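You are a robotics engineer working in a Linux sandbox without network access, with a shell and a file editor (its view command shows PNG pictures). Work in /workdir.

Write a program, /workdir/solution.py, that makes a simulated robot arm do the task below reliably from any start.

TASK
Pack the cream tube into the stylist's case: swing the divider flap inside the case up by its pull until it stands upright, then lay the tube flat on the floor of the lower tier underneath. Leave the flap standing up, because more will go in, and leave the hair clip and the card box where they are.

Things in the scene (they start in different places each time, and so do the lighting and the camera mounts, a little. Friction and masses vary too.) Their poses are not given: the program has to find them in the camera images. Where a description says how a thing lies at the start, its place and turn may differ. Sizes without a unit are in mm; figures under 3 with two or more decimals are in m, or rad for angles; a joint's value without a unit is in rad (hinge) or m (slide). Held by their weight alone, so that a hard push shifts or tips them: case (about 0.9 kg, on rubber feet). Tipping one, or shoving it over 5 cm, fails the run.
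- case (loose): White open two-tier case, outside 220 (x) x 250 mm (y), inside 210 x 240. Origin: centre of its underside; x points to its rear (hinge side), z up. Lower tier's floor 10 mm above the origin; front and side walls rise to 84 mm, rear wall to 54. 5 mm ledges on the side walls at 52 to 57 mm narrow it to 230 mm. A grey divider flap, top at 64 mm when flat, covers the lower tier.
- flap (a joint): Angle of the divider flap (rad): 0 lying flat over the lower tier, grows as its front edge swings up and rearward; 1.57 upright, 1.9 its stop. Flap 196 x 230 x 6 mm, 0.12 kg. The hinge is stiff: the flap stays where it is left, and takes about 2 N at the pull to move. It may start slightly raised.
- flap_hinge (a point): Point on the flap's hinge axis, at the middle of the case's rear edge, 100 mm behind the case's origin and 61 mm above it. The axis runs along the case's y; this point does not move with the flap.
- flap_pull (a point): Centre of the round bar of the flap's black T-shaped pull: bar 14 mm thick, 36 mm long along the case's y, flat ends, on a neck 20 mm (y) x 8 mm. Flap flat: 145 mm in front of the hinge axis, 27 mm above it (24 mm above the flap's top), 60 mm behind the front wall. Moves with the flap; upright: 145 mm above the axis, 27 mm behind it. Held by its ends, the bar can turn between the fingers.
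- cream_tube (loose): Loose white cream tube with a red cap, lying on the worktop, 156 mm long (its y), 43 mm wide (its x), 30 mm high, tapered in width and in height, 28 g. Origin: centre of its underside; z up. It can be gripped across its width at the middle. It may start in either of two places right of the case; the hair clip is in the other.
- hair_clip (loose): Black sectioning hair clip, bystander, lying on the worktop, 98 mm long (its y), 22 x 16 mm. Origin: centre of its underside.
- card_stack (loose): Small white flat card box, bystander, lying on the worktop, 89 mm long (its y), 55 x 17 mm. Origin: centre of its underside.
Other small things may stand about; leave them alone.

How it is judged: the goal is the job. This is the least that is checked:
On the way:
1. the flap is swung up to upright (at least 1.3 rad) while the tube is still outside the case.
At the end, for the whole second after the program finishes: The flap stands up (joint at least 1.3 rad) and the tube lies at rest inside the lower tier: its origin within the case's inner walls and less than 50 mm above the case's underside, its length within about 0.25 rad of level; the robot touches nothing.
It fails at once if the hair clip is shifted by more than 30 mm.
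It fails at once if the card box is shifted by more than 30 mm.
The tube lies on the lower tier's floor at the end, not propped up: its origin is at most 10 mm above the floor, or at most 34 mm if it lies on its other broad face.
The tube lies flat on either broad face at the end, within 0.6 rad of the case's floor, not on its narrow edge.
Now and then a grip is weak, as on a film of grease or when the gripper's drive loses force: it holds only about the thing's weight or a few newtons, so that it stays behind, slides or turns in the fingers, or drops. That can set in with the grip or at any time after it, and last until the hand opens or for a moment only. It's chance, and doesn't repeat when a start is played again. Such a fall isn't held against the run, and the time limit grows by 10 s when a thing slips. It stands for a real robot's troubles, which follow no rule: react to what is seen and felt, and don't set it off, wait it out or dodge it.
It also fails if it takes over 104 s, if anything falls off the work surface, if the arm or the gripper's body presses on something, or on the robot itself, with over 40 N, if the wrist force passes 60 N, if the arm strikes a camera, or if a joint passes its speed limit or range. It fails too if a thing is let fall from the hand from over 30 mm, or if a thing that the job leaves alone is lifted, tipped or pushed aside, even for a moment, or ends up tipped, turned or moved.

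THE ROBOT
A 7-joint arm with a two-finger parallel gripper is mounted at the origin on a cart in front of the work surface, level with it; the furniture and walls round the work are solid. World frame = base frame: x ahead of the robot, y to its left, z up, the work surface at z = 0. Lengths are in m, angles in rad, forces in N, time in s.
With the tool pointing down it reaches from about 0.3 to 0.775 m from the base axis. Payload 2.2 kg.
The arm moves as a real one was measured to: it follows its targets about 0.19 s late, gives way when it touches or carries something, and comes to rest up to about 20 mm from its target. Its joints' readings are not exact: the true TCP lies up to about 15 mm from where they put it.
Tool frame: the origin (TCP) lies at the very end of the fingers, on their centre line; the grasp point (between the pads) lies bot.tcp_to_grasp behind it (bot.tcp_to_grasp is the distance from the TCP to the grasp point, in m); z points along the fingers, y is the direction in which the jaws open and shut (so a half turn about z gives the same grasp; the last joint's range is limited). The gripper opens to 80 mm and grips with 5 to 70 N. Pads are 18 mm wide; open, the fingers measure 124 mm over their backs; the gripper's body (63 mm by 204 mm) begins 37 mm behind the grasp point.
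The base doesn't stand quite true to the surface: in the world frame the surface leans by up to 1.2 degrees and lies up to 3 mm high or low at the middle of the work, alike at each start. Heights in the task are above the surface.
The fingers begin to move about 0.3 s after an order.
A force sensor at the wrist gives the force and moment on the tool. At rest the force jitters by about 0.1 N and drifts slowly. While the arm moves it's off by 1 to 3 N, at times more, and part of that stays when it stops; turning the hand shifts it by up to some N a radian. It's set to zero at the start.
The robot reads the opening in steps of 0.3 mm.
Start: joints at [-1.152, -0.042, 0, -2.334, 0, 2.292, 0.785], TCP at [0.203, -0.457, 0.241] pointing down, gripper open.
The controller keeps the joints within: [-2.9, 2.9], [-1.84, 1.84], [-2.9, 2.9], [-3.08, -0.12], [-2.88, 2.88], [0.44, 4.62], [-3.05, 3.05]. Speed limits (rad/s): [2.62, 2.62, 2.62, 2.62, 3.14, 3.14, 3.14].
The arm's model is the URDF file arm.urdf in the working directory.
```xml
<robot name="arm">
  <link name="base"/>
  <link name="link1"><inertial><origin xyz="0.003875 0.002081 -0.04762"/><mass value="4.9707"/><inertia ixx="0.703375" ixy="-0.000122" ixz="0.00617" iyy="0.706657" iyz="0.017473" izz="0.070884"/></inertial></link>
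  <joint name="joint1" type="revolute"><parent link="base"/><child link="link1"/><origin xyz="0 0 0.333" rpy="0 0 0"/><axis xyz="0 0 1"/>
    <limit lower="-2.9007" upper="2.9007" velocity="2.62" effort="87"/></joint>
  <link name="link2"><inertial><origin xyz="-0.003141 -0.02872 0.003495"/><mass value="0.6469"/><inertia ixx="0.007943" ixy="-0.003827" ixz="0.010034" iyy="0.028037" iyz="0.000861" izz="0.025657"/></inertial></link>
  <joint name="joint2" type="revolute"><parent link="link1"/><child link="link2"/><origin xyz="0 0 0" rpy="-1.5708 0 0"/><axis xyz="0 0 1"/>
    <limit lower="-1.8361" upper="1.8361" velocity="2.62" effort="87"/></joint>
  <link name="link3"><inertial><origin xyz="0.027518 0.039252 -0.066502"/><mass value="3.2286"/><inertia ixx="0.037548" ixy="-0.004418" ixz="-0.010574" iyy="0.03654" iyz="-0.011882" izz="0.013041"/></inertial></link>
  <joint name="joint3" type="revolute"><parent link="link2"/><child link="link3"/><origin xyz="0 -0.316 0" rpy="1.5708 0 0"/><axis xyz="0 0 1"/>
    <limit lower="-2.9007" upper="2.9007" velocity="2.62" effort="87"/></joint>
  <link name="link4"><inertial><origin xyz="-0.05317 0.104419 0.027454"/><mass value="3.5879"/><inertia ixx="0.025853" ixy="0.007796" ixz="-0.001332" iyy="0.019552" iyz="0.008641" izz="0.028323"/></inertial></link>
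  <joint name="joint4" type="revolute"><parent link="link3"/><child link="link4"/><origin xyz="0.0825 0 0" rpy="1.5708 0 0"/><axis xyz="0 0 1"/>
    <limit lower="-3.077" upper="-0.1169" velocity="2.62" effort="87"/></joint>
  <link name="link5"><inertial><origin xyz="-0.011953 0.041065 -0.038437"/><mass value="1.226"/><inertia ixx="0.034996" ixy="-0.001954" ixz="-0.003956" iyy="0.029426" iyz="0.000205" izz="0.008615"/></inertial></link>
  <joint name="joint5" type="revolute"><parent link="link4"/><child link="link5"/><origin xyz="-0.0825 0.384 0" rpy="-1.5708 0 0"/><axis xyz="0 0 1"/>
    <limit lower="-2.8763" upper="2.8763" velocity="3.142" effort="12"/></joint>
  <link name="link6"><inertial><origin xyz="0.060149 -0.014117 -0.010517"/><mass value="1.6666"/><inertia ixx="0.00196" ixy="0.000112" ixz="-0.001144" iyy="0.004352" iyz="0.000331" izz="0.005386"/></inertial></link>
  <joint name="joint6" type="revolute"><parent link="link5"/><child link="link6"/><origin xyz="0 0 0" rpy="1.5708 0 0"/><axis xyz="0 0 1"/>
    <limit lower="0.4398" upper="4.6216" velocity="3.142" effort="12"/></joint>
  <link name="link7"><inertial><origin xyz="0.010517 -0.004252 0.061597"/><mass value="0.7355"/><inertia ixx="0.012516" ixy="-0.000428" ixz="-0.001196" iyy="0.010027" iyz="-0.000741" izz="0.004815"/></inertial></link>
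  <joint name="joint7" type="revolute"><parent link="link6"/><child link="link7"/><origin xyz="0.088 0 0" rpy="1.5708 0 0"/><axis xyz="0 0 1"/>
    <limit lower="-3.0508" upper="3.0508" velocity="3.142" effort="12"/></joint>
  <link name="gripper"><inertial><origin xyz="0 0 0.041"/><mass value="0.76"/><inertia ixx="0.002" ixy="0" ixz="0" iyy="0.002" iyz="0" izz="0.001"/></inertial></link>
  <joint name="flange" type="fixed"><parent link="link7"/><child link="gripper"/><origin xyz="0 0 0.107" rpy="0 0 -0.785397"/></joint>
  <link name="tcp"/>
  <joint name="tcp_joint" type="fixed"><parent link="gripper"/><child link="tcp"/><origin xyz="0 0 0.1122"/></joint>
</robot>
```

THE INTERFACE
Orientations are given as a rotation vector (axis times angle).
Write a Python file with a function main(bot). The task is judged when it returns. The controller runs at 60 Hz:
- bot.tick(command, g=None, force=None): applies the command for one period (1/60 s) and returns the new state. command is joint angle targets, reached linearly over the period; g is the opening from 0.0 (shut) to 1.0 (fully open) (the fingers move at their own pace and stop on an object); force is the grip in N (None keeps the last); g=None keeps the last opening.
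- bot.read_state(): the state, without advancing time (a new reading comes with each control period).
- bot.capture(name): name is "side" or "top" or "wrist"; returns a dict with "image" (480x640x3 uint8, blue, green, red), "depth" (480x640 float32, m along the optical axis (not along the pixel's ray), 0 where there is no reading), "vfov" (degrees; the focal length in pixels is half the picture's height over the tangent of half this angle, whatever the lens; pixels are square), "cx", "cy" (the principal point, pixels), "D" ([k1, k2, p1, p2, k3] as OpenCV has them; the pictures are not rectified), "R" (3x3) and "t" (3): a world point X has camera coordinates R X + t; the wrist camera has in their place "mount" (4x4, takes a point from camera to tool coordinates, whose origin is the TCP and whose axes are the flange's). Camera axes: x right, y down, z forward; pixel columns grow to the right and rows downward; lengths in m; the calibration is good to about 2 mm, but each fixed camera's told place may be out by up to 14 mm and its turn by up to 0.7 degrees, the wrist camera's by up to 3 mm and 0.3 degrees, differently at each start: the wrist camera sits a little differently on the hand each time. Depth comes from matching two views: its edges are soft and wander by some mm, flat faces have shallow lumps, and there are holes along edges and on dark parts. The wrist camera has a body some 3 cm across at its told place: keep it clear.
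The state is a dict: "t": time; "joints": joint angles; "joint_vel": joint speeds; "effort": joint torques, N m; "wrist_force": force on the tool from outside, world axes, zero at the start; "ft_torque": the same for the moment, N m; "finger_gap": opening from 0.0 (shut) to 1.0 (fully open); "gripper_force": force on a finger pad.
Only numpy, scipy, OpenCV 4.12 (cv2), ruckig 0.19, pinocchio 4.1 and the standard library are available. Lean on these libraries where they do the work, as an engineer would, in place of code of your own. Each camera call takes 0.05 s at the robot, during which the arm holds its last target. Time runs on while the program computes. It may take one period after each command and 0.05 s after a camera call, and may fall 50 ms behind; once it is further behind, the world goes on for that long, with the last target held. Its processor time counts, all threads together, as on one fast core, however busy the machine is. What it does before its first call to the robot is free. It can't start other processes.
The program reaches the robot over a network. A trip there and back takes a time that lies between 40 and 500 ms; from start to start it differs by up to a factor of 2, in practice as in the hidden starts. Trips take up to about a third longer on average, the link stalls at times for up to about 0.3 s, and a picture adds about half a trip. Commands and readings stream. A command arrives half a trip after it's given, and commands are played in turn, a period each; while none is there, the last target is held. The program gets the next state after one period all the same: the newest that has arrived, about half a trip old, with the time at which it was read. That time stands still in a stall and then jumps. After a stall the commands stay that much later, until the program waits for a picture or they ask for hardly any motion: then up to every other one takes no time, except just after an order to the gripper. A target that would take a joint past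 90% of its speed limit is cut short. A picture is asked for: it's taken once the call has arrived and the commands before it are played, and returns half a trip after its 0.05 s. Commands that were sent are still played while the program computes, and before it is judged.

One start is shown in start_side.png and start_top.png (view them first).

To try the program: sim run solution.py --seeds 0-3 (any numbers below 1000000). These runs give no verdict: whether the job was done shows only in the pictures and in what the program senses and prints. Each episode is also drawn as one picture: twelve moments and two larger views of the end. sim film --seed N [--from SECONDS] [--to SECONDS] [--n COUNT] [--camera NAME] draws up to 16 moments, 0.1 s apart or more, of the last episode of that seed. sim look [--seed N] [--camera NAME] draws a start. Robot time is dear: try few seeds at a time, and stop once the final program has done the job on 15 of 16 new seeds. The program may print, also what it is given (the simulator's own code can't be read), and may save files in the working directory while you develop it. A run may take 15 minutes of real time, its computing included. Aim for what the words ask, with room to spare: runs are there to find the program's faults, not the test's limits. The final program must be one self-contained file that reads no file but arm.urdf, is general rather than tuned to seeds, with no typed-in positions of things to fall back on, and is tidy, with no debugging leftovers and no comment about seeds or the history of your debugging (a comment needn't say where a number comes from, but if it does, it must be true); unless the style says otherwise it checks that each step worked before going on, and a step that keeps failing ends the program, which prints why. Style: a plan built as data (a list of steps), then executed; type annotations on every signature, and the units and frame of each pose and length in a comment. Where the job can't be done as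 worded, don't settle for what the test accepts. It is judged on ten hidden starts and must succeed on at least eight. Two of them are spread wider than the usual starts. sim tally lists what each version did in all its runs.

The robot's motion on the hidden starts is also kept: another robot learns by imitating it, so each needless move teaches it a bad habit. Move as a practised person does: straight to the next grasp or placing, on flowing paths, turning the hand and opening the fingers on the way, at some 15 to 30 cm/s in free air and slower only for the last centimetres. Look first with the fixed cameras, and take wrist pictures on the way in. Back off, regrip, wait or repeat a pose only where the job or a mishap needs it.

View /workdir/start_side.png

View /workdir/start_top.png

```bash
cd /workdir; ls -la; cat arm.urdf | head -50; sim --help; nproc; python3 --version
```

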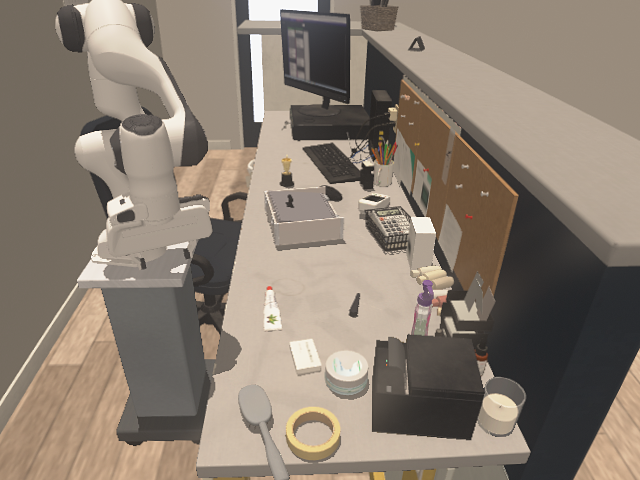

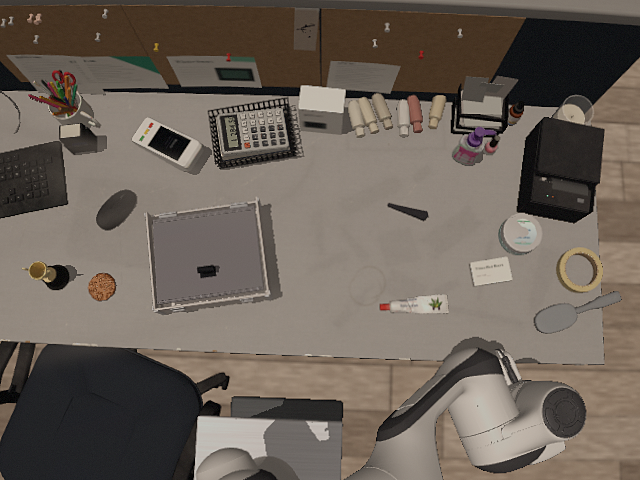

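```text
total 804
drwxr-xr-x  3 agent agent   4096 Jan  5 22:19 .
drwxr-xr-x 23 root  root    4096 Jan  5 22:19 ..
-rw-r--r--  1 agent agent   3568 Jan  1  1970 arm.urdf
drwxr-xr-x  2 agent agent   4096 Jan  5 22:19 pics
-rw-r--r--  1 agent agent 364619 Jan  1  1970 start_side.png
-rw-r--r--  1 agent agent 435774 Jan  1  1970 start_top.png
<robot name="arm">
  <link name="base"/>
  <link name="link1"><inertial><origin xyz="0.003875 0.002081 -0.04762"/><mass value="4.9707"/><inertia ixx="0.703375" ixy="-0.000122" ixz="0.00617" iyy="0.706657" iyz="0.017473" izz="0.070884"/></inertial></link>
  <joint name="joint1" type="revolute"><parent link="base"/><child link="link1"/><origin xyz="0 0 0.333" rpy="0 0 0"/><axis xyz="0 0 1"/>
    <limit lower="-2.9007" upper="2.9007" velocity="2.62" effort="87"/></joint>
  <link name="link2"><inertial><origin xyz="-0.003141 -0.02872 0.003495"/><mass value="0.6469"/><inertia ixx="0.007943" ixy="-0.003827" ixz="0.010034" iyy="0.028037" iyz="0.000861" izz="0.025657"/></inertial></link>
  <joint name="joint2" type="revolute"><parent link="link1"/><child link="link2"/><origin xyz="0 0 0" rpy="-1.5708 0 0"/><axis xyz="0 0 1"/>
    <limit lower="-1.8361" upper="1.8361" velocity="2.62" effort="87"/></joint>
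  <link name="link3"><inertial><origin xyz="0.027518 0.039252 -0.066502"/><mass value="3.2286"/><inertia ixx="0.037548" ixy="-0.004418" ixz="-0.010574" iyy="0.03654" iyz="-0.011882" izz="0.013041"/></inertial></link>
  <joint name="joint3" type="revolute"><parent link="link2"/><child link="link3"/><origin xyz="0 -0.316 0" rpy="1.5708 0 0"/><axis xyz="0 0 1"/>
    <limit lower="-2.9007" upper="2.9007" velocity="2.62" effort="87"/></joint>
  <link name="link4"><inertial><origin xyz="-0.05317 0.104419 0.027454"/><mass value="3.5879"/><inertia ixx="0.025853" ixy="0.007796" ixz="-0.001332" iyy="0.019552" iyz="0.008641" izz="0.028323"/></inertial></link>
  <joint name="joint4" type="revolute"><parent link="link3"/><child link="link4"/><origin xyz="0.0825 0 0" rpy="1.5708 0 0"/><axis xyz="0 0 1"/>
    <limit lower="-3.077" upper="-0.1169" velocity="2.62" effort="87"/></joint>
  <link name="link5"><inertial><origin xyz="-0.011953 0.041065 -0.038437"/><mass value="1.226"/><inertia ixx="0.034996" ixy="-0.001954" ixz="-0.003956" iyy="0.029426" iyz="0.000205" izz="0.008615"/></inertial></link>
  <joint name="joint5" type="revolute"><parent link="link4"/><child link="link5"/><origin xyz="-0.0825 0.384 0" rpy="-1.5708 0 0"/><axis xyz="0 0 1"/>
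    <limit lower="-2.8763" upper="2.8763" velocity="3.142" effort="12"/></joint>
  <link name="link6"><inertial><origin xyz="0.060149 -0.014117 -0.010517"/><mass value="1.6666"/><inertia ixx="0.00196" ixy="0.000112" ixz="-0.001144" iyy="0.004352" iyz="0.000331" izz="0.005386"/></inertial></link>
  <joint name="joint6" type="revolute"><parent link="link5"/><child link="link6"/><origin xyz="0 0 0" rpy="1.5708 0 0"/><axis xyz="0 0 1"/>
    <limit lower="0.4398" upper="4.6216" velocity="3.142" effort="12"/></joint>
  <link name="link7"><inertial><origin xyz="0.010517 -0.004252 0.061597"/><mass value="0.7355"/><inertia ixx="0.012516" ixy="-0.000428" ixz="-0.001196" iyy="0.010027" iyz="-0.000741" izz="0.004815"/></inertial></link>
  <joint name="joint7" type="revolute"><parent link="link6"/><child link="link7"/><origin xyz="0.088 0 0" rpy="1.5708 0 0"/><axis xyz="0 0 1"/>
    <limit lower="-3.0508" upper="3.0508" velocity="3.142" effort="12"/></joint>
  <link name="gripper"><inertial><origin xyz="0 0 0.041"/><mass value="0.76"/><inertia ixx="0.002" ixy="0" ixz="0" iyy="0.002" iyz="0" izz="0.001"/></inertial></link>
  <joint name="flange" type="fixed"><parent link="link7"/><child link="gripper"/><origin xyz="0 0 0.107" rpy="0 0 -0.785397"/></joint>
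  <link name="tcp"/>
  <joint name="tcp_joint" type="fixed"><parent link="gripper"/><child link="tcp"/><origin xyz="0 0 0.1122"/></joint>
</robot>usage: sim [-h] {run,look,film,tally} ...

positional arguments:
  {run,look,film,tally}

options:
  -h, --help            show this help message and exit
4
Python 3.13.15
```

```bash
cd /workdir; for c in run look film tally; do sim $c --help; done; for s in 1 2 3 4 5 6; do sim look --seed $s --camera top; done; sim look --seed 1 --camera wrist; ls pics
```

```text
usage: sim run [-h] [--seeds SEEDS] [--film] program

positional arguments:
  program

options:
  -h, --help     show this help message and exit
  --seeds SEEDS
  --film
usage: sim look [-h] [--seed SEED] [--camera CAMERA]

options:
  -h, --help       show this help message and exit
  --seed SEED
  --camera CAMERA
usage: sim film [-h] [--seed SEED] [--from START] [--to STOP] [--n N]
                [--camera CAMERA]

options:
  -h, --help       show this help message and exit
  --seed SEED
  --from START
  --to STOP
  --n N
  --camera CAMERA
usage: sim tally [-h] [program]

positional arguments:
  program

options:
  -h, --help  show this help message and exit
picture: /workdir/pics/look_1.png
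picture: /workdir/pics/look_2.png
picture: /workdir/pics/look_3.png
picture: /workdir/pics/look_4.png
picture: /workdir/pics/look_5.png
picture: /workdir/pics/look_6.png
picture: /workdir/pics/look_7.png
look_1.png
look_2.png
look_3.png
look_4.png
look_5.png
look_6.png
look_7.png
```

```bash
cd /workdir; python3 -c "
import cv2,numpy as np
I=[cv2.imread(f'pics/look_{i}.png') for i in range(1,8)]
print([i.shape for i in I])
cv2.imwrite('m.png',np.vstack([np.hstack(I[:3]),np.hstack(I[3:6])]))"
```

View /workdir/m.png

View /workdir/pics/look_7.png

```text
[(480, 640, 3), (480, 640, 3), (480, 640, 3), (480, 640, 3), (480, 640, 3), (480, 640, 3), (480, 640, 3)]
```

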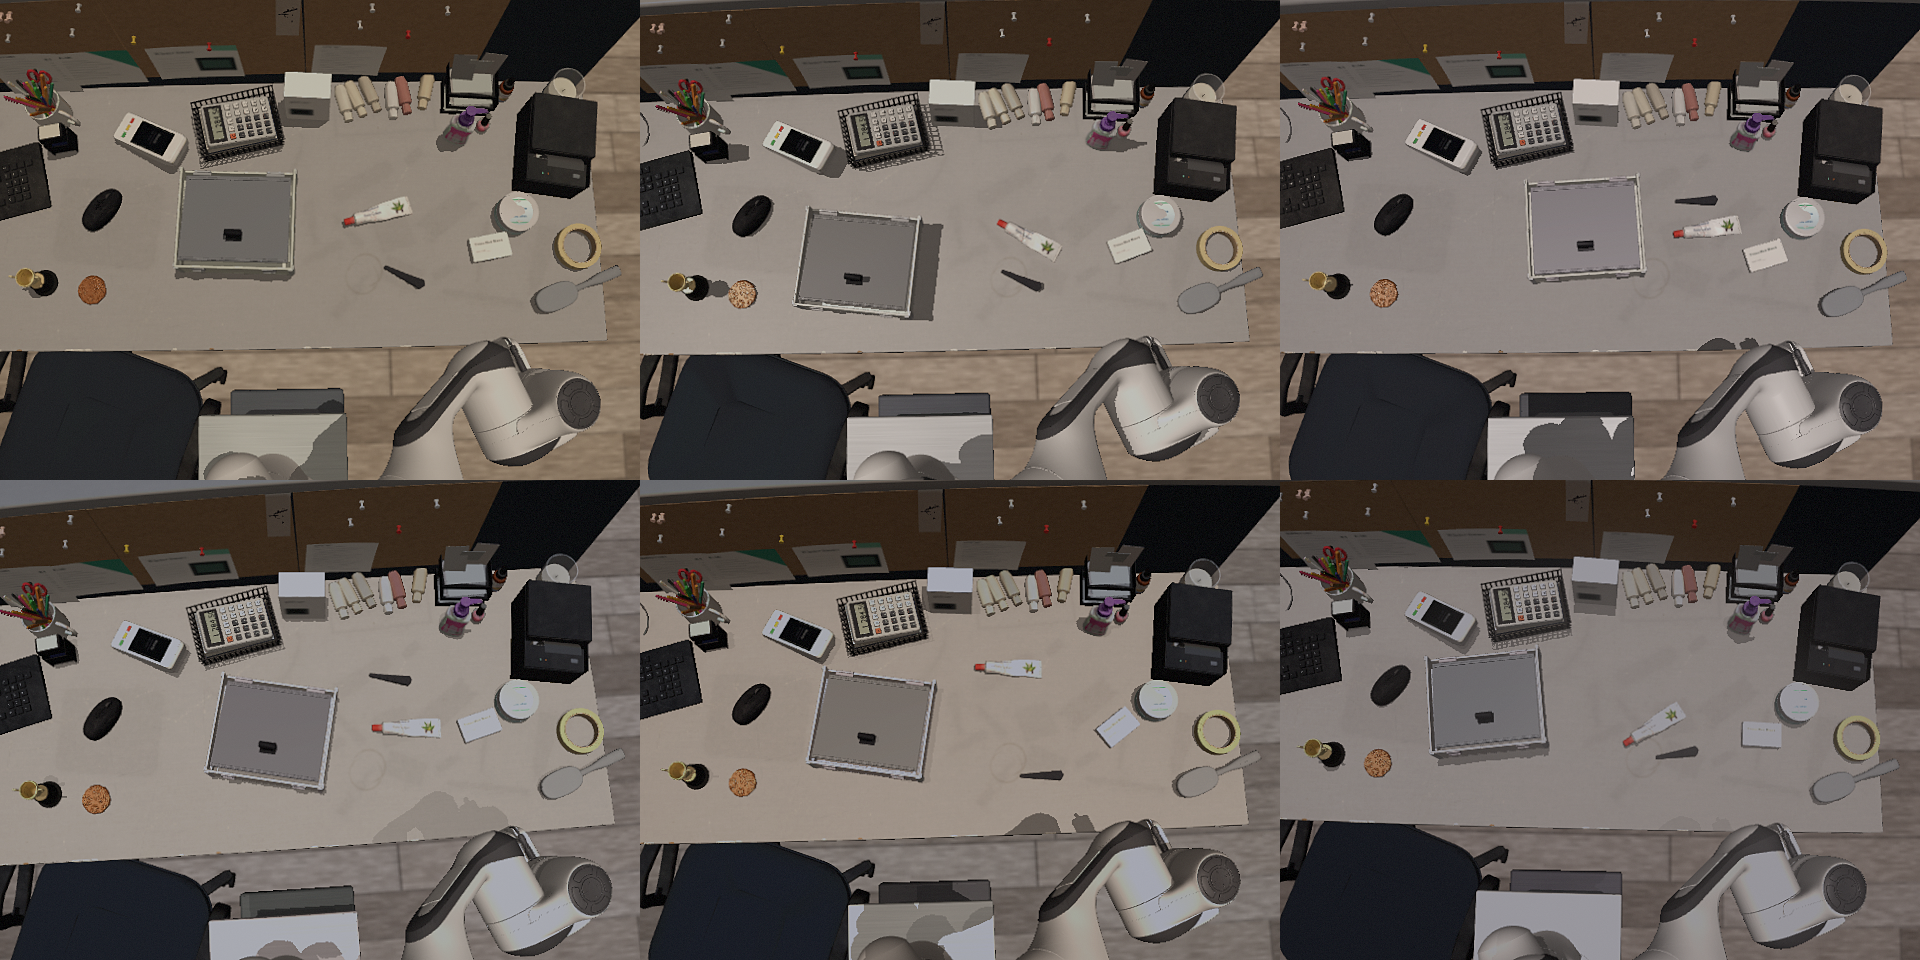

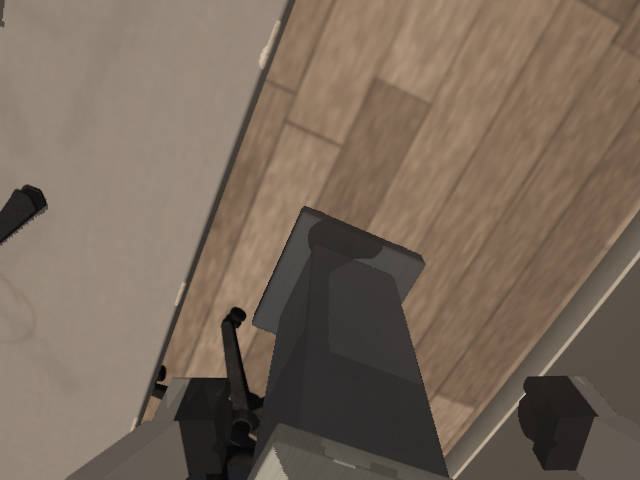

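```bash
cd /workdir; mkdir -p data; cat > grab.py <<'E'
import pickle, numpy as np, os, time
def main(bot):
    s=bot.read_state()
    d={}
    for n in ("top","side","wrist"):
        d[n]=bot.capture(n); print(n,bot.read_state()['t'])
    d['s']=s
    k=int(d['top']['image'].sum())
    pickle.dump(d,open(f'/workdir/data/g_{k}.pkl','wb'))
    np.set_printoptions(precision=4,suppress=True)
    print(k,s,bot.tcp_to_grasp,[a for a in dir(bot) if a[0]!='_'])
    for n in ("top","side","wrist"): print(n,{a:b for a,b in d[n].items() if a not in('image','depth')})
E
time sim run grab.py --seeds 0-11 > grab.log; head -70 grab.log; grep -E "^(top|side|wrist) [0-9]|^[0-9]" grab.log | cut -c1-40
```

```text
seed 0: ran (2.37 s)
  peaks (forces smoothed over 0.04 s; joint_speed as a share of its limit): {'wrist_N': 0.06, 'joint_speed': 0.0}
  printed:
    top 0.2417
    side 0.5917
    wrist 0.9667
    93063826 {'t': 0.0, 'joints': array([-1.1521, -0.0359,  0.0001, -2.3337, -0.    ,  2.2925,  0.7854]), 'joint_vel': array([-0.0016, -0.0002, -0.0016,  0.0005,  0.0009,  0.0024, -0.    ]), 'effort': array([  0.252 , -27.4549,   0.264 ,  21.2089,   0.4651,   2.4079,
            -0.0243]), 'wrist_force': array([0., 0., 0.]), 'ft_torque': array([-0.0019, -0.0012, -0.0028]), 'gripper_force': 0.0, 'finger_gap': 0.9983478260869564} 0.0088 ['Unreachable', 'capture', 'read_state', 'tcp_to_grasp', 'tick']
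    top {'vfov': 41.97564473528881, 'cx': 322.05926995944475, 'cy': 238.081059921702, 'D': array([-0.1085,  0.    ,  0.    ,  0.    ,  0.    ]), 'R': array([[-0.0101, -0.9999, -0.0018],
           [-0.9814,  0.0103, -0.1917],
           [ 0.1917, -0.0002, -0.9815]]), 't': array([-0.0852,  0.5598,  1.3062])}
    side {'vfov': 54.25753078836006, 'cx': 321.87814849101323, 'cy': 240.60840218277147, 'D': array([-0.0628,  0.    ,  0.    ,  0.    ,  0.    ]), 'R': array([[ 0.9978, -0.0532, -0.0389],
           [-0.0598, -0.4817, -0.8743],
           [ 0.0278,  0.8747, -0.4838]]), 't': array([-0.5253,  0.0617,  1.4395])}
    wrist {'vfov': 58.61466505663147, 'cx': 321.3622273353273, 'cy': 238.34166644803722, 'D': array([-0.0503,  0.    ,  0.    ,  0.    ,  0.    ]), 'mount': array([[-0.0001, -0.9263, -0.3768,  0.0812],
           [ 1.    ,  0.    , -0.0003, -0.0168],
           [ 0.0003, -0.3768,  0.9263, -0.0913],
           [ 0.    ,  0.    ,  0.    ,  1.    ]])}
seed 1: ran (2.38 s)
  peaks (forces smoothed over 0.04 s; joint_speed as a share of its limit): {'wrist_N': 0.06, 'joint_speed': 0.0}
  printed:
    top 0.2583
    side 0.5917
    wrist 0.975
    89675845 {'t': 0.0, 'joints': array([-1.1521, -0.0359,  0.0001, -2.3337, -0.    ,  2.2925,  0.7854]), 'joint_vel': array([-0.0014,  0.0004,  0.0015,  0.0018,  0.0011,  0.0012,  0.0004]), 'effort': array([  0.2563, -27.4225,   0.2795,  21.2474,   0.494 ,   2.4203,
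            -0.0248]), 'wrist_force': array([0., 0., 0.]), 'ft_torque': array([ 0.0028, -0.0063,  0.0019]), 'gripper_force': 0.0, 'finger_gap': 0.9983478260869564} 0.0088 ['Unreachable', 'capture', 'read_state', 'tcp_to_grasp', 'tick']
    top {'vfov': 41.97564473528881, 'cx': 322.05926995944475, 'cy': 238.081059921702, 'D': array([-0.1085,  0.    ,  0.    ,  0.    ,  0.    ]), 'R': array([[-0.0188, -0.9998, -0.004 ],
           [-0.9856,  0.0192, -0.1683],
           [ 0.1683,  0.0008, -0.9857]]), 't': array([-0.0874,  0.5176,  1.3104])}
    side {'vfov': 54.25753078836006, 'cx': 321.87814849101323, 'cy': 240.60840218277147, 'D': array([-0.0628,  0.    ,  0.    ,  0.    ,  0.    ]), 'R': array([[ 0.999 , -0.0375, -0.0256],
           [-0.0413, -0.5146, -0.8564],
           [ 0.019 ,  0.8566, -0.5156]]), 't': array([-0.5332,  0.0216,  1.4527])}
    wrist {'vfov': 58.61466505663147, 'cx': 321.3622273353273, 'cy': 238.34166644803722, 'D': array([-0.0503,  0.    ,  0.    ,  0.    ,  0.    ]), 'mount': array([[-0.0001, -0.9263, -0.3768,  0.0812],
           [ 1.    ,  0.    , -0.0003, -0.0168],
           [ 0.0003, -0.3768,  0.9263, -0.0913],
           [ 0.    ,  0.    ,  0.    ,  1.    ]])}
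seed 2: ran (2.49 s)
  peaks (forces smoothed over 0.04 s; joint_speed as a share of its limit): {'wrist_N': 0.06, 'joint_speed': 0.0}
  printed:
    top 0.2833
    side 0.6833
    wrist 1.0583
    92423167 {'t': 0.0, 'joints': array([-1.1521, -0.0359,  0.0001, -2.3337, -0.    ,  2.2925,  0.7854]), 'joint_vel': array([ 0.001 ,  0.001 ,  0.0007, -0.0007,  0.0009,  0.0004, -0.0001]), 'effort': array([  0.2514, -27.4522,   0.2311,  21.2085,   0.474 ,   2.4101,
            -0.0593]), 'wrist_force': array([0., 0., 0.]), 'ft_torque': array([ 0.0007,  0.0036, -0.002 ]), 'gripper_force': 0.0, 'finger_gap': 0.9983478260869564} 0.0088 ['Unreachable', 'capture', 'read_state', 'tcp_to_grasp', 'tick']
    top {'vfov': 41.97564473528881, 'cx': 322.05926995944475, 'cy': 238.081059921702, 'D': array([-0.1085,  0.    ,  0.    ,  0.    ,  0.    ]), 'R': array([[-0.0258, -0.9996, -0.0119],
           [-0.9813,  0.0276, -0.1904],
           [ 0.1906,  0.0067, -0.9816]]), 't': array([-0.0857,  0.5491,  1.3373])}
    side {'vfov': 54.25753078836006, 'cx': 321.87814849101323, 'cy': 240.60840218277147, 'D': array([-0.0628,  0.    ,  0.    ,  0.    ,  0.    ]), 'R': array([[ 0.9987, -0.0455, -0.023 ],
           [-0.042 , -0.4777, -0.8775],
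           [ 0.029 ,  0.8773, -0.479 ]]), 't': array([-0.5523,  0.0812,  1.4442])}
    wrist {'vfov': 58.61466505663147, 'cx': 321.3622273353273, 'cy': 238.34166644803722, 'D': array([-0.0503,  0.    ,  0.    ,  0.    ,  0.    ]), 'mount': array([[-0.0001, -0.9263, -0.3768,  0.0812],
           [ 1.    ,  0.    , -0.0003, -0.0168],
           [ 0.0003, -0.3768,  0.9263, -0.0913],
           [ 0.    ,  0.    ,  0.    ,  1.    ]])}
seed 3: ran (2.12 s)
  peaks (forces smoothed over 0.04 s; joint_speed as a share of its limit): {'wrist_N': 0.06, 'joint_speed': 0.0}
  printed:
    top 0.2
    side 0.4833
    wrist 0.75
    90591102 {'t': 0.0, 'joints': array([-1.1521, -0.0359,  0.0001, -2.3337, -0.    ,  2.2925,  0.7854]), 'joint_vel': array([ 0.0002,  0.0014, -0.0006, -0.0003,  0.0002, -0.0009, -0.0003]), 'effort': array([  0.2843, -27.4384,   0.248 ,  21.1789,   0.4731,   2.4289,
            -0.018 ]), 'wrist_force': array([0., 0., 0.]), 'ft_torque': array([-0.0018, -0.0026, -0.0039]), 'gripper_force': 0.0, 'finger_gap': 0.9983478260869564} 0.0088 ['Unreachable', 'capture', 'read_state', 'tcp_to_grasp', 'tick']
    top {'vfov': 41.97564473528881, 'cx': 322.05926995944475, 'cy': 238.081059921702, 'D': array([-0.1085,  0.    ,  0.    ,  0.    ,  0.    ]), 'R': array([[-0.012 , -0.9999, -0.0028],
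           [-0.9845,  0.0123, -0.175 ],
           [ 0.175 ,  0.0007, -0.9846]]), 't': array([-0.1021,  0.5392,  1.3359])}
    side {'vfov': 54.25753078836006, 'cx': 321.87814849101323, 'cy': 240.60840218277147, 'D': array([-0.0628,  0.    ,  0.    ,  0.    ,  0.    ]), 'R': array([[ 0.9989, -0.0441,  0.0143],
           [-0.0099, -0.5034, -0.864 ],
           [ 0.0453,  0.863 , -0.5033]]), 't': array([-0.5529,  0.0214,  1.4354])}
    wrist {'vfov': 58.61466505663147, 'cx': 321.3622273353273, 'cy': 238.34166644803722, 'D': array([-0.0503,  0.    ,  0.    ,  0.    ,  0.    ]), 'mount': array([[-0.0001, -0.9263, -0.3768,  0.0812],
           [ 1.    ,  0.    , -0.0003, -0.0168],
12 run

real	0m17.692s
user	0m0.027s
sys	0m0.014s
```

```bash
cd /workdir; python3 - <<'E'
import re,os,pickle,numpy as np,cv2
ks=re.findall(r"^\s+(\d{6,}) \{",open('grab.log').read(),re.M)
for i,k in enumerate(ks):
    if os.path.exists(f'data/g_{k}.pkl'): os.rename(f'data/g_{k}.pkl',f'data/s{i}.pkl')
def cloud(c):
    f=240/np.tan(np.radians(c['vfov'])/2);K=np.array([[f,0,c['cx']],[0,f,c['cy']],[0,0,1]])
    u,v=np.meshgrid(np.arange(640.),np.arange(480.))
    r=cv2.undistortPoints(np.stack([u,v],-1).reshape(-1,1,2),K,c['D']).reshape(480,640,2)
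    P=np.dstack([r,np.ones((480,640))])*c['depth'][...,None]
    return (P-c['t'])@c['R']
rows=[]
for s in (0,3,6):
    c=pickle.load(open(f'data/s{s}.pkl','rb'))['top'];P=cloud(c)
    z=cv2.applyColorMap(np.clip((P[...,2]+.02)/.13*255,0,255).astype('u1'),cv2.COLORMAP_TURBO);z[c['depth']==0]=0
    rows.append(cv2.resize(np.hstack([c['image'][150:340,120:540],z[150:340,120:540]]),None,fx=2.2,fy=2.2,interpolation=0))
cv2.imwrite('m.png',np.vstack(rows))
I=[pickle.load(open(f'data/s{s}.pkl','rb'))['top']['image'] for s in (0,7,8,9,10,11)]
cv2.imwrite('m2.png',np.vstack([np.hstack(I[:3]),np.hstack(I[3:6])]))
E
grep -E "^\s+(wrist) [0-9]" grab.log; ls data
```

View /workdir/m.png

View /workdir/m2.png

```text
    wrist 0.9667
    wrist 0.975
    wrist 1.0583
    wrist 0.75
    wrist 1.0167
    wrist 1.0333
    wrist 1.3083
    wrist 1.2167
    wrist 0.95
    wrist 1.075
    wrist 1.2167
    wrist 0.9833
s0.pkl
s1.pkl
s10.pkl
s11.pkl
s2.pkl
s3.pkl
s4.pkl
s5.pkl
s6.pkl
s7.pkl
s8.pkl
s9.pkl
```

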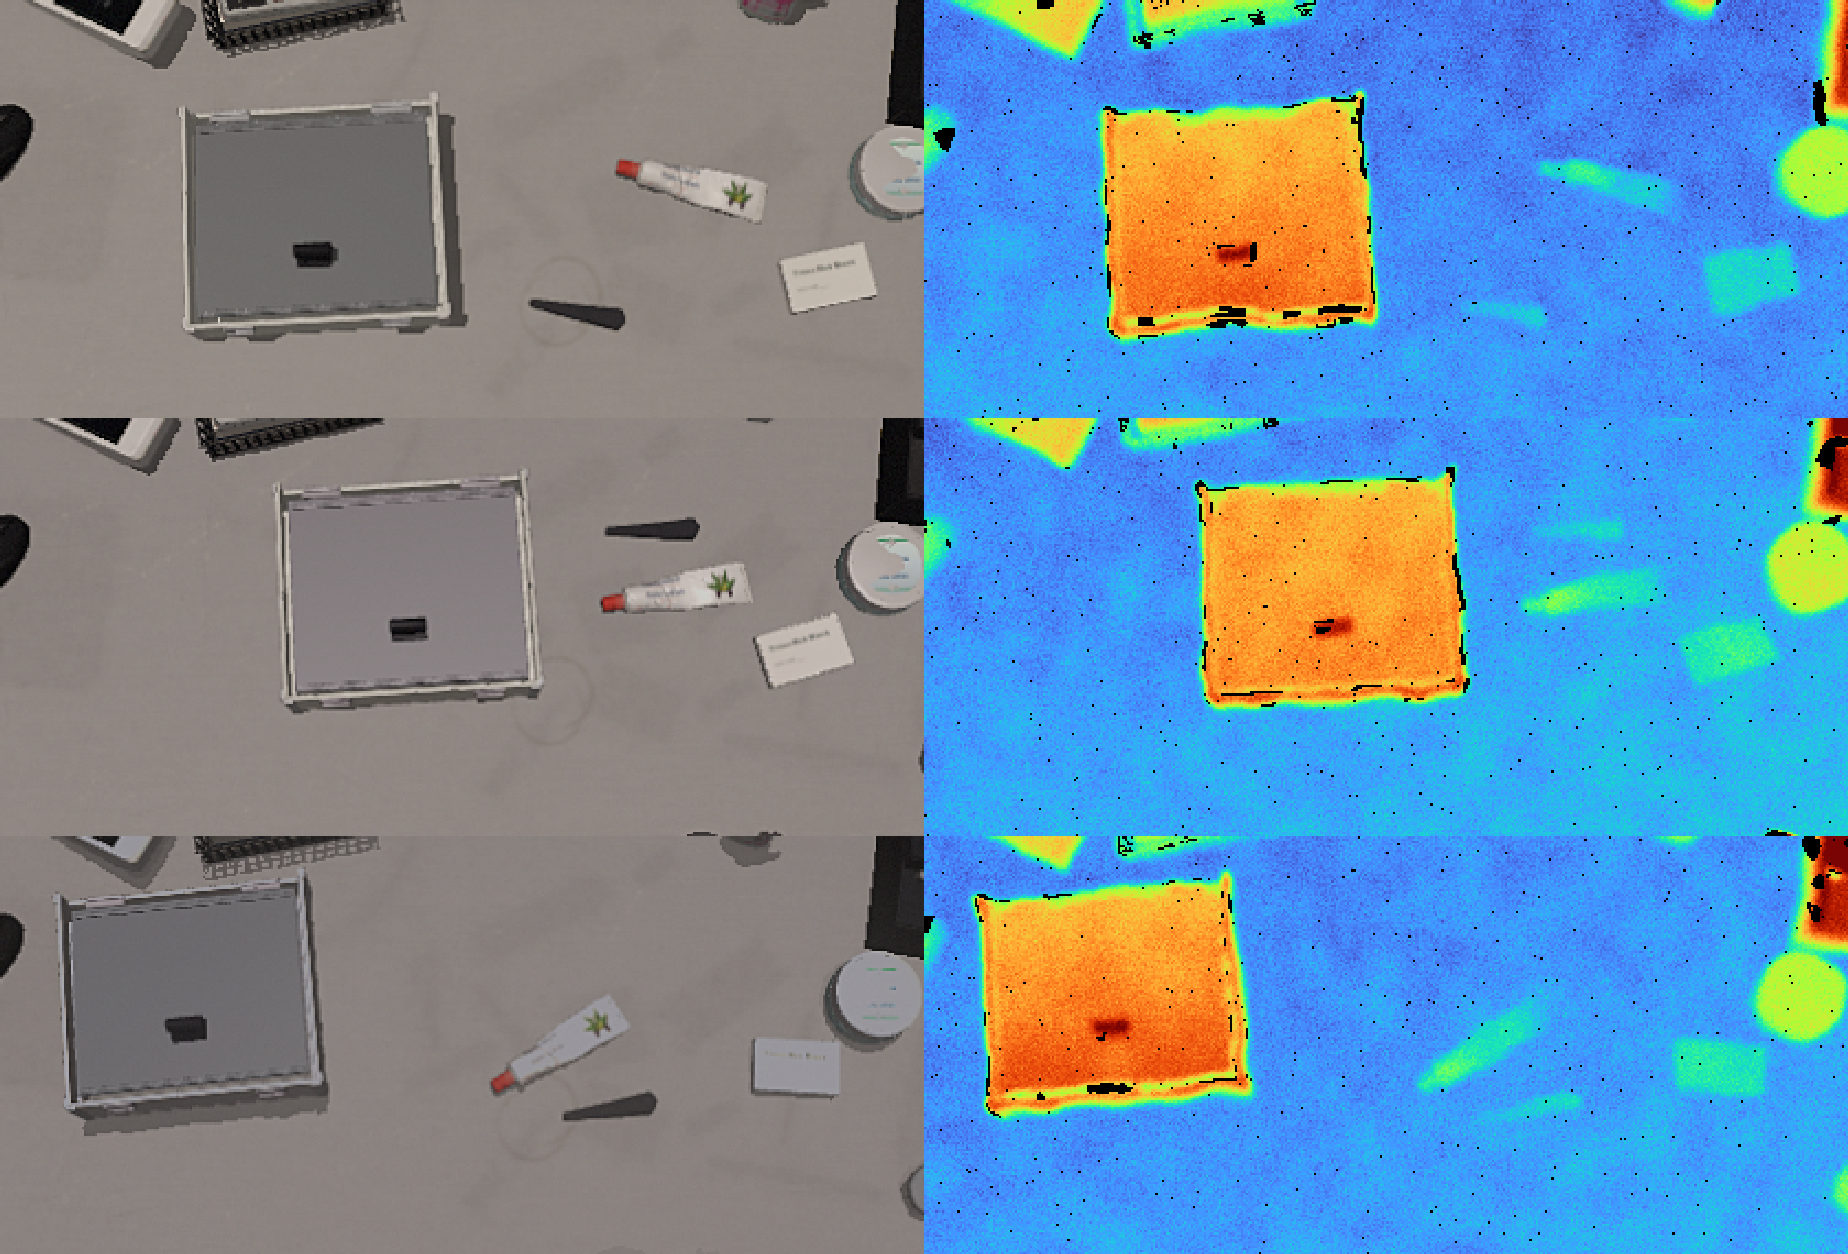

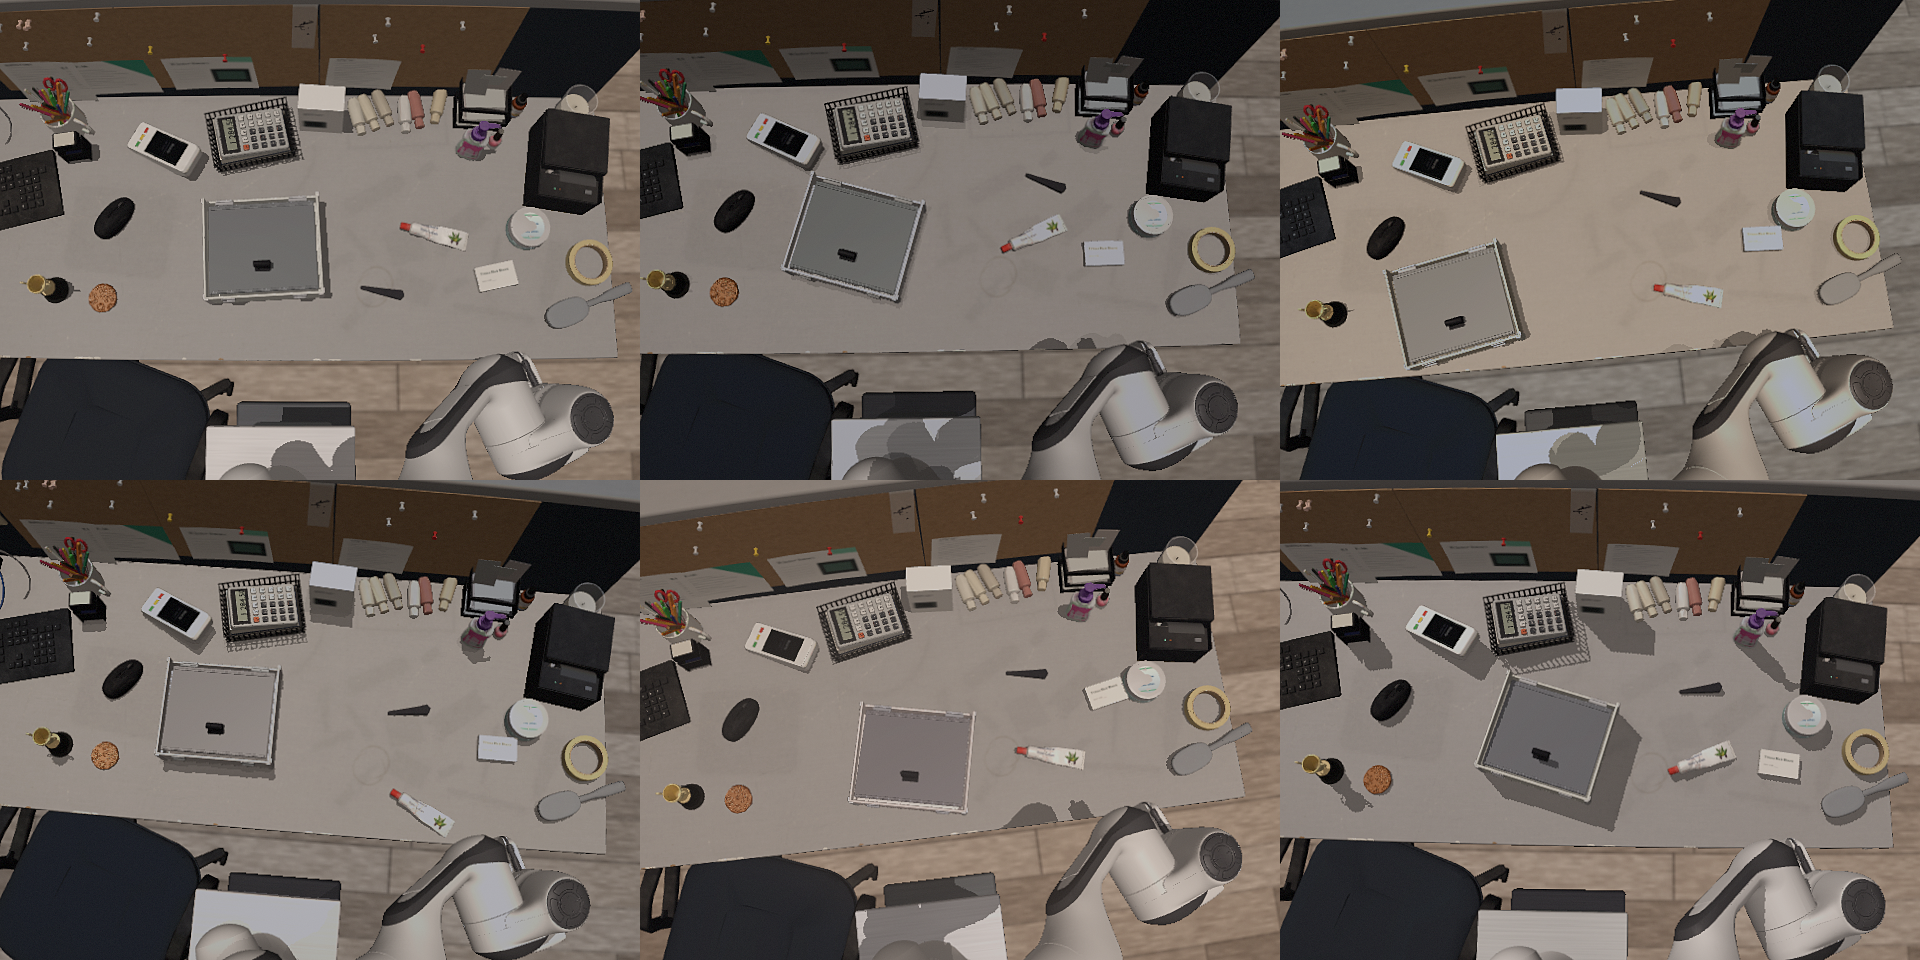

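```bash
cd /workdir; cat > u.py <<'E'
import pickle,numpy as np,cv2
np.set_printoptions(precision=4,suppress=True,linewidth=160)
def cloud(c):
    f=240/np.tan(np.radians(c['vfov'])/2);K=np.array([[f,0,c['cx']],[0,f,c['cy']],[0,0,1]])
    u,v=np.meshgrid(np.arange(640.),np.arange(480.))
    r=cv2.undistortPoints(np.stack([u,v],-1).reshape(-1,1,2),K,c['D']).reshape(480,640,2)
    P=np.dstack([r,np.ones((480,640))])*c['depth'][...,None]
    if 'mount' in c: return P@c['mount'][:3,:3].T+c['mount'][:3,3]
    return (P-c['t'])@c['R']
L=lambda s:pickle.load(open(f'data/s{s}.pkl','rb'))
E
python3 - <<'E'
from u import *
try:
    import matplotlib; print('mpl')
except Exception as e: print(e)
for s in range(12):
    c=L(s)['top'];P=cloud(c)
    m=((P[...,2]>.04)&(P[...,2]<.13)&(P[...,0]>.25)).astype('u1')
    n,l,st,_=cv2.connectedComponentsWithStats(m)
    for i in range(1,n):
        if st[i,4]>7000: print(s,np.hstack(cv2.minAreaRect(P[l==i][:,:2].astype('f4'))))
d=L(0);H=np.zeros((700,900))
for n in('top','side'):
    P=cloud(d[n])[d[n]['depth']>0];print(-d[n]['R'].T@d[n]['t'])
    i=((1.3-P[:,0])*500).astype(int);j=((.9-P[:,1])*500).astype(int);k=(i>=0)&(i<700)&(j>=0)&(j<900)
    np.maximum.at(H,(i[k],j[k]),P[k,2]+.02)
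    Q=P[(abs(P[:,1])<.35)&(P[:,0]>.65)&(P[:,0]<1.3)]
    for z in np.arange(.1,.7,.04):
        q=Q[(Q[:,2]>z)&(Q[:,2]<z+.04)]
        if len(q)>10: print(n,round(z,2),np.percentile(q[:,0],[.5,50]))
a=cv2.applyColorMap(np.clip(cv2.dilate(H,np.ones((2,2)))/.6*255,0,255).astype('u1'),cv2.COLORMAP_TURBO)
w=d['wrist'];b=cv2.applyColorMap(np.clip(w['depth']/.4*255,0,255).astype('u1'),cv2.COLORMAP_TURBO)
cv2.imwrite('m.png',np.hstack([a,np.vstack([b,np.zeros((220,640,3),'u1')])]))
print(w['depth'][w['depth']>0].min())
E
```

View /workdir/m.png

```text
No module named 'matplotlib'
0 [ 0.7768 -0.048   0.3198  1.4502  0.0246]
0 [0.5423 0.0408 0.2346 0.2672 3.7424]
1 [ 0.7516 -0.0838  0.3165  1.3351  1.3738]
1 [ 0.5567  0.0906  0.2663  0.227  87.5511]
2 [ 0.8416 -0.0756  0.1761  1.3587  0.4582]
2 [ 0.501   0.1347  0.2749  0.2349 82.4644]
3 [ 0.8321 -0.1095  0.184   1.3673  1.8305]
3 [ 0.5609 -0.0706  0.2305  0.2642  1.3133]
4 [ 0.7532 -0.0767  0.3206  1.3883  0.6667]
4 [ 0.535  -0.0003  0.2596  0.2286 77.2111]
5 [ 0.766  -0.0617  0.3212  1.4378  0.6867]
5 [ 0.5466  0.0935  0.2649  0.2295 80.4497]
6 [ 0.8291 -0.0328  0.1714  1.1849  0.6088]
6 [0.5648 0.1508 0.2342 0.2713 7.0195]
7 [0.8466 0.0103 0.1616 1.1321 2.9372]
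7 [ 0.5439  0.1091  0.2693  0.2333 74.6497]
8 [ 0.8296 -0.1141  0.1835  1.3385  1.2516]
8 [ 0.4366  0.2238  0.2317  0.2721 11.6456]
9 [ 0.8487 -0.1518  0.207   1.3081  2.7129]
9 [0.5554 0.1474 0.2374 0.2709 0.0183]
10 [ 0.7594 -0.0858  0.3174  1.3639  1.2993]
10 [ 0.4639  0.0004  0.2663  0.2291 77.3414]
11 [ 0.745  -0.1083  0.3482  1.4011  3.0764]
11 [ 0.5047  0.0197  0.2641  0.23   72.8644]
[ 0.2981 -0.0907  1.3891]
top 0.1 [0.8221 0.9086]
top 0.14 [0.9054 0.9113]
top 0.18 [0.9042 0.9131]
top 0.22 [0.9037 0.9142]
top 0.26 [0.9048 0.9154]
top 0.3 [0.9088 0.9157]
top 0.34 [0.9072 0.9164]
top 0.38 [0.8988 0.9138]
top 0.42 [0.8772 0.8873]
top 0.46 [0.8736 0.8794]
[ 0.4878 -1.2574  0.73  ]
side 0.1 [0.8105 0.8966]
side 0.14 [0.8934 0.9001]
side 0.18 [0.8927 0.9016]
side 0.22 [0.8933 0.9012]
side 0.26 [0.8915 0.9016]
side 0.3 [0.8944 0.902 ]
side 0.34 [0.8976 0.9031]
side 0.38 [0.8994 0.9114]
side 0.42 [0.8647 0.8692]
side 0.46 [0.8648 1.0066]
0.07970673
```

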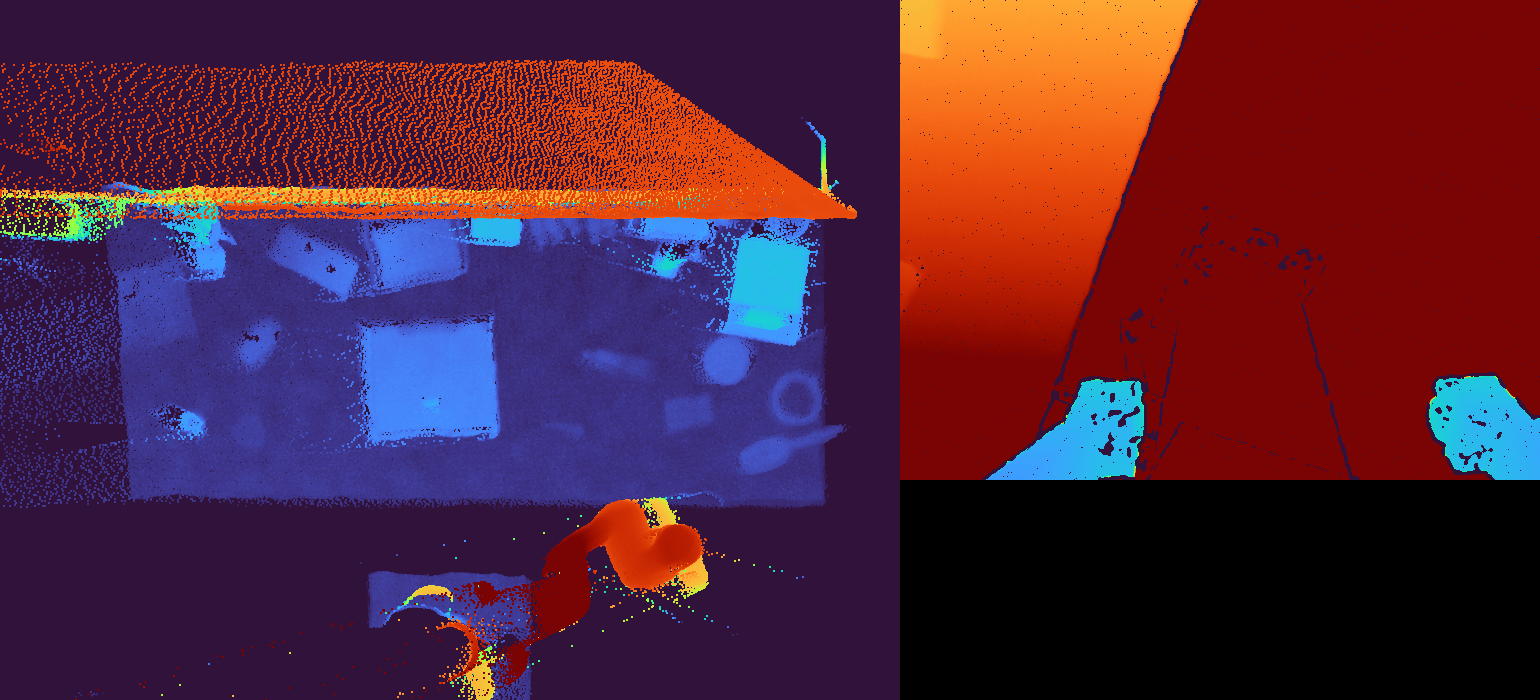

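```bash
cd /workdir; mkdir -p looks; time (for s in $(seq 100 199); do p=$(sim look --seed $s --camera top | awk '{print $2}'); mv $p looks/$s.png || break; done); cat > lay.py <<'E'
from u import *
import glob
c=L(0)['top'];P0=cloud(c);S=cv2.SIFT_create(3000,contrastThreshold=.02)
k0,d0=S.detectAndCompute(c['image'],None)
f=240/np.tan(np.radians(c['vfov'])/2);K=np.array([[f,0,c['cx']],[0,f,c['cy']],[0,0,1]])
out=[]
for fn in sorted(glob.glob('looks/*.png')):
    I=cv2.imread(fn);k,d=S.detectAndCompute(I,None)
    m=[a for a,b in cv2.BFMatcher().knnMatch(d0,d,k=2) if a.distance<.75*b.distance]
    X=np.array([P0[int(k0[a.queryIdx].pt[1]+.5),int(k0[a.queryIdx].pt[0]+.5)] for a in m]);x=np.array([k[a.trainIdx].pt for a in m])
    ok,r,t,_=cv2.solvePnPRansac(X,x,K,c['D'],reprojectionError=2,iterationsCount=500)
    gx,gy=np.meshgrid(np.arange(.76,.26,-.004),np.arange(.42,-.54,-.004),indexing='ij')
    uv=cv2.projectPoints(np.stack([gx,gy,gx*0+.04],-1).reshape(-1,3),r,t,K,c['D'])[0].reshape(*gx.shape,2).astype('f4')
    o=cv2.remap(I,uv,None,1);cv2.putText(o,fn[6:9],(0,120),0,.5,(0,255,255));out.append(o)
cv2.imwrite('m.png',np.vstack([np.hstack(out[i:i+8]) for i in range(0,len(out)//8*8,8)]))
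E
python3 lay.py
```

View /workdir/m.png

```text

real	3m54.235s
user	0m3.168s
sys	0m1.141s
```

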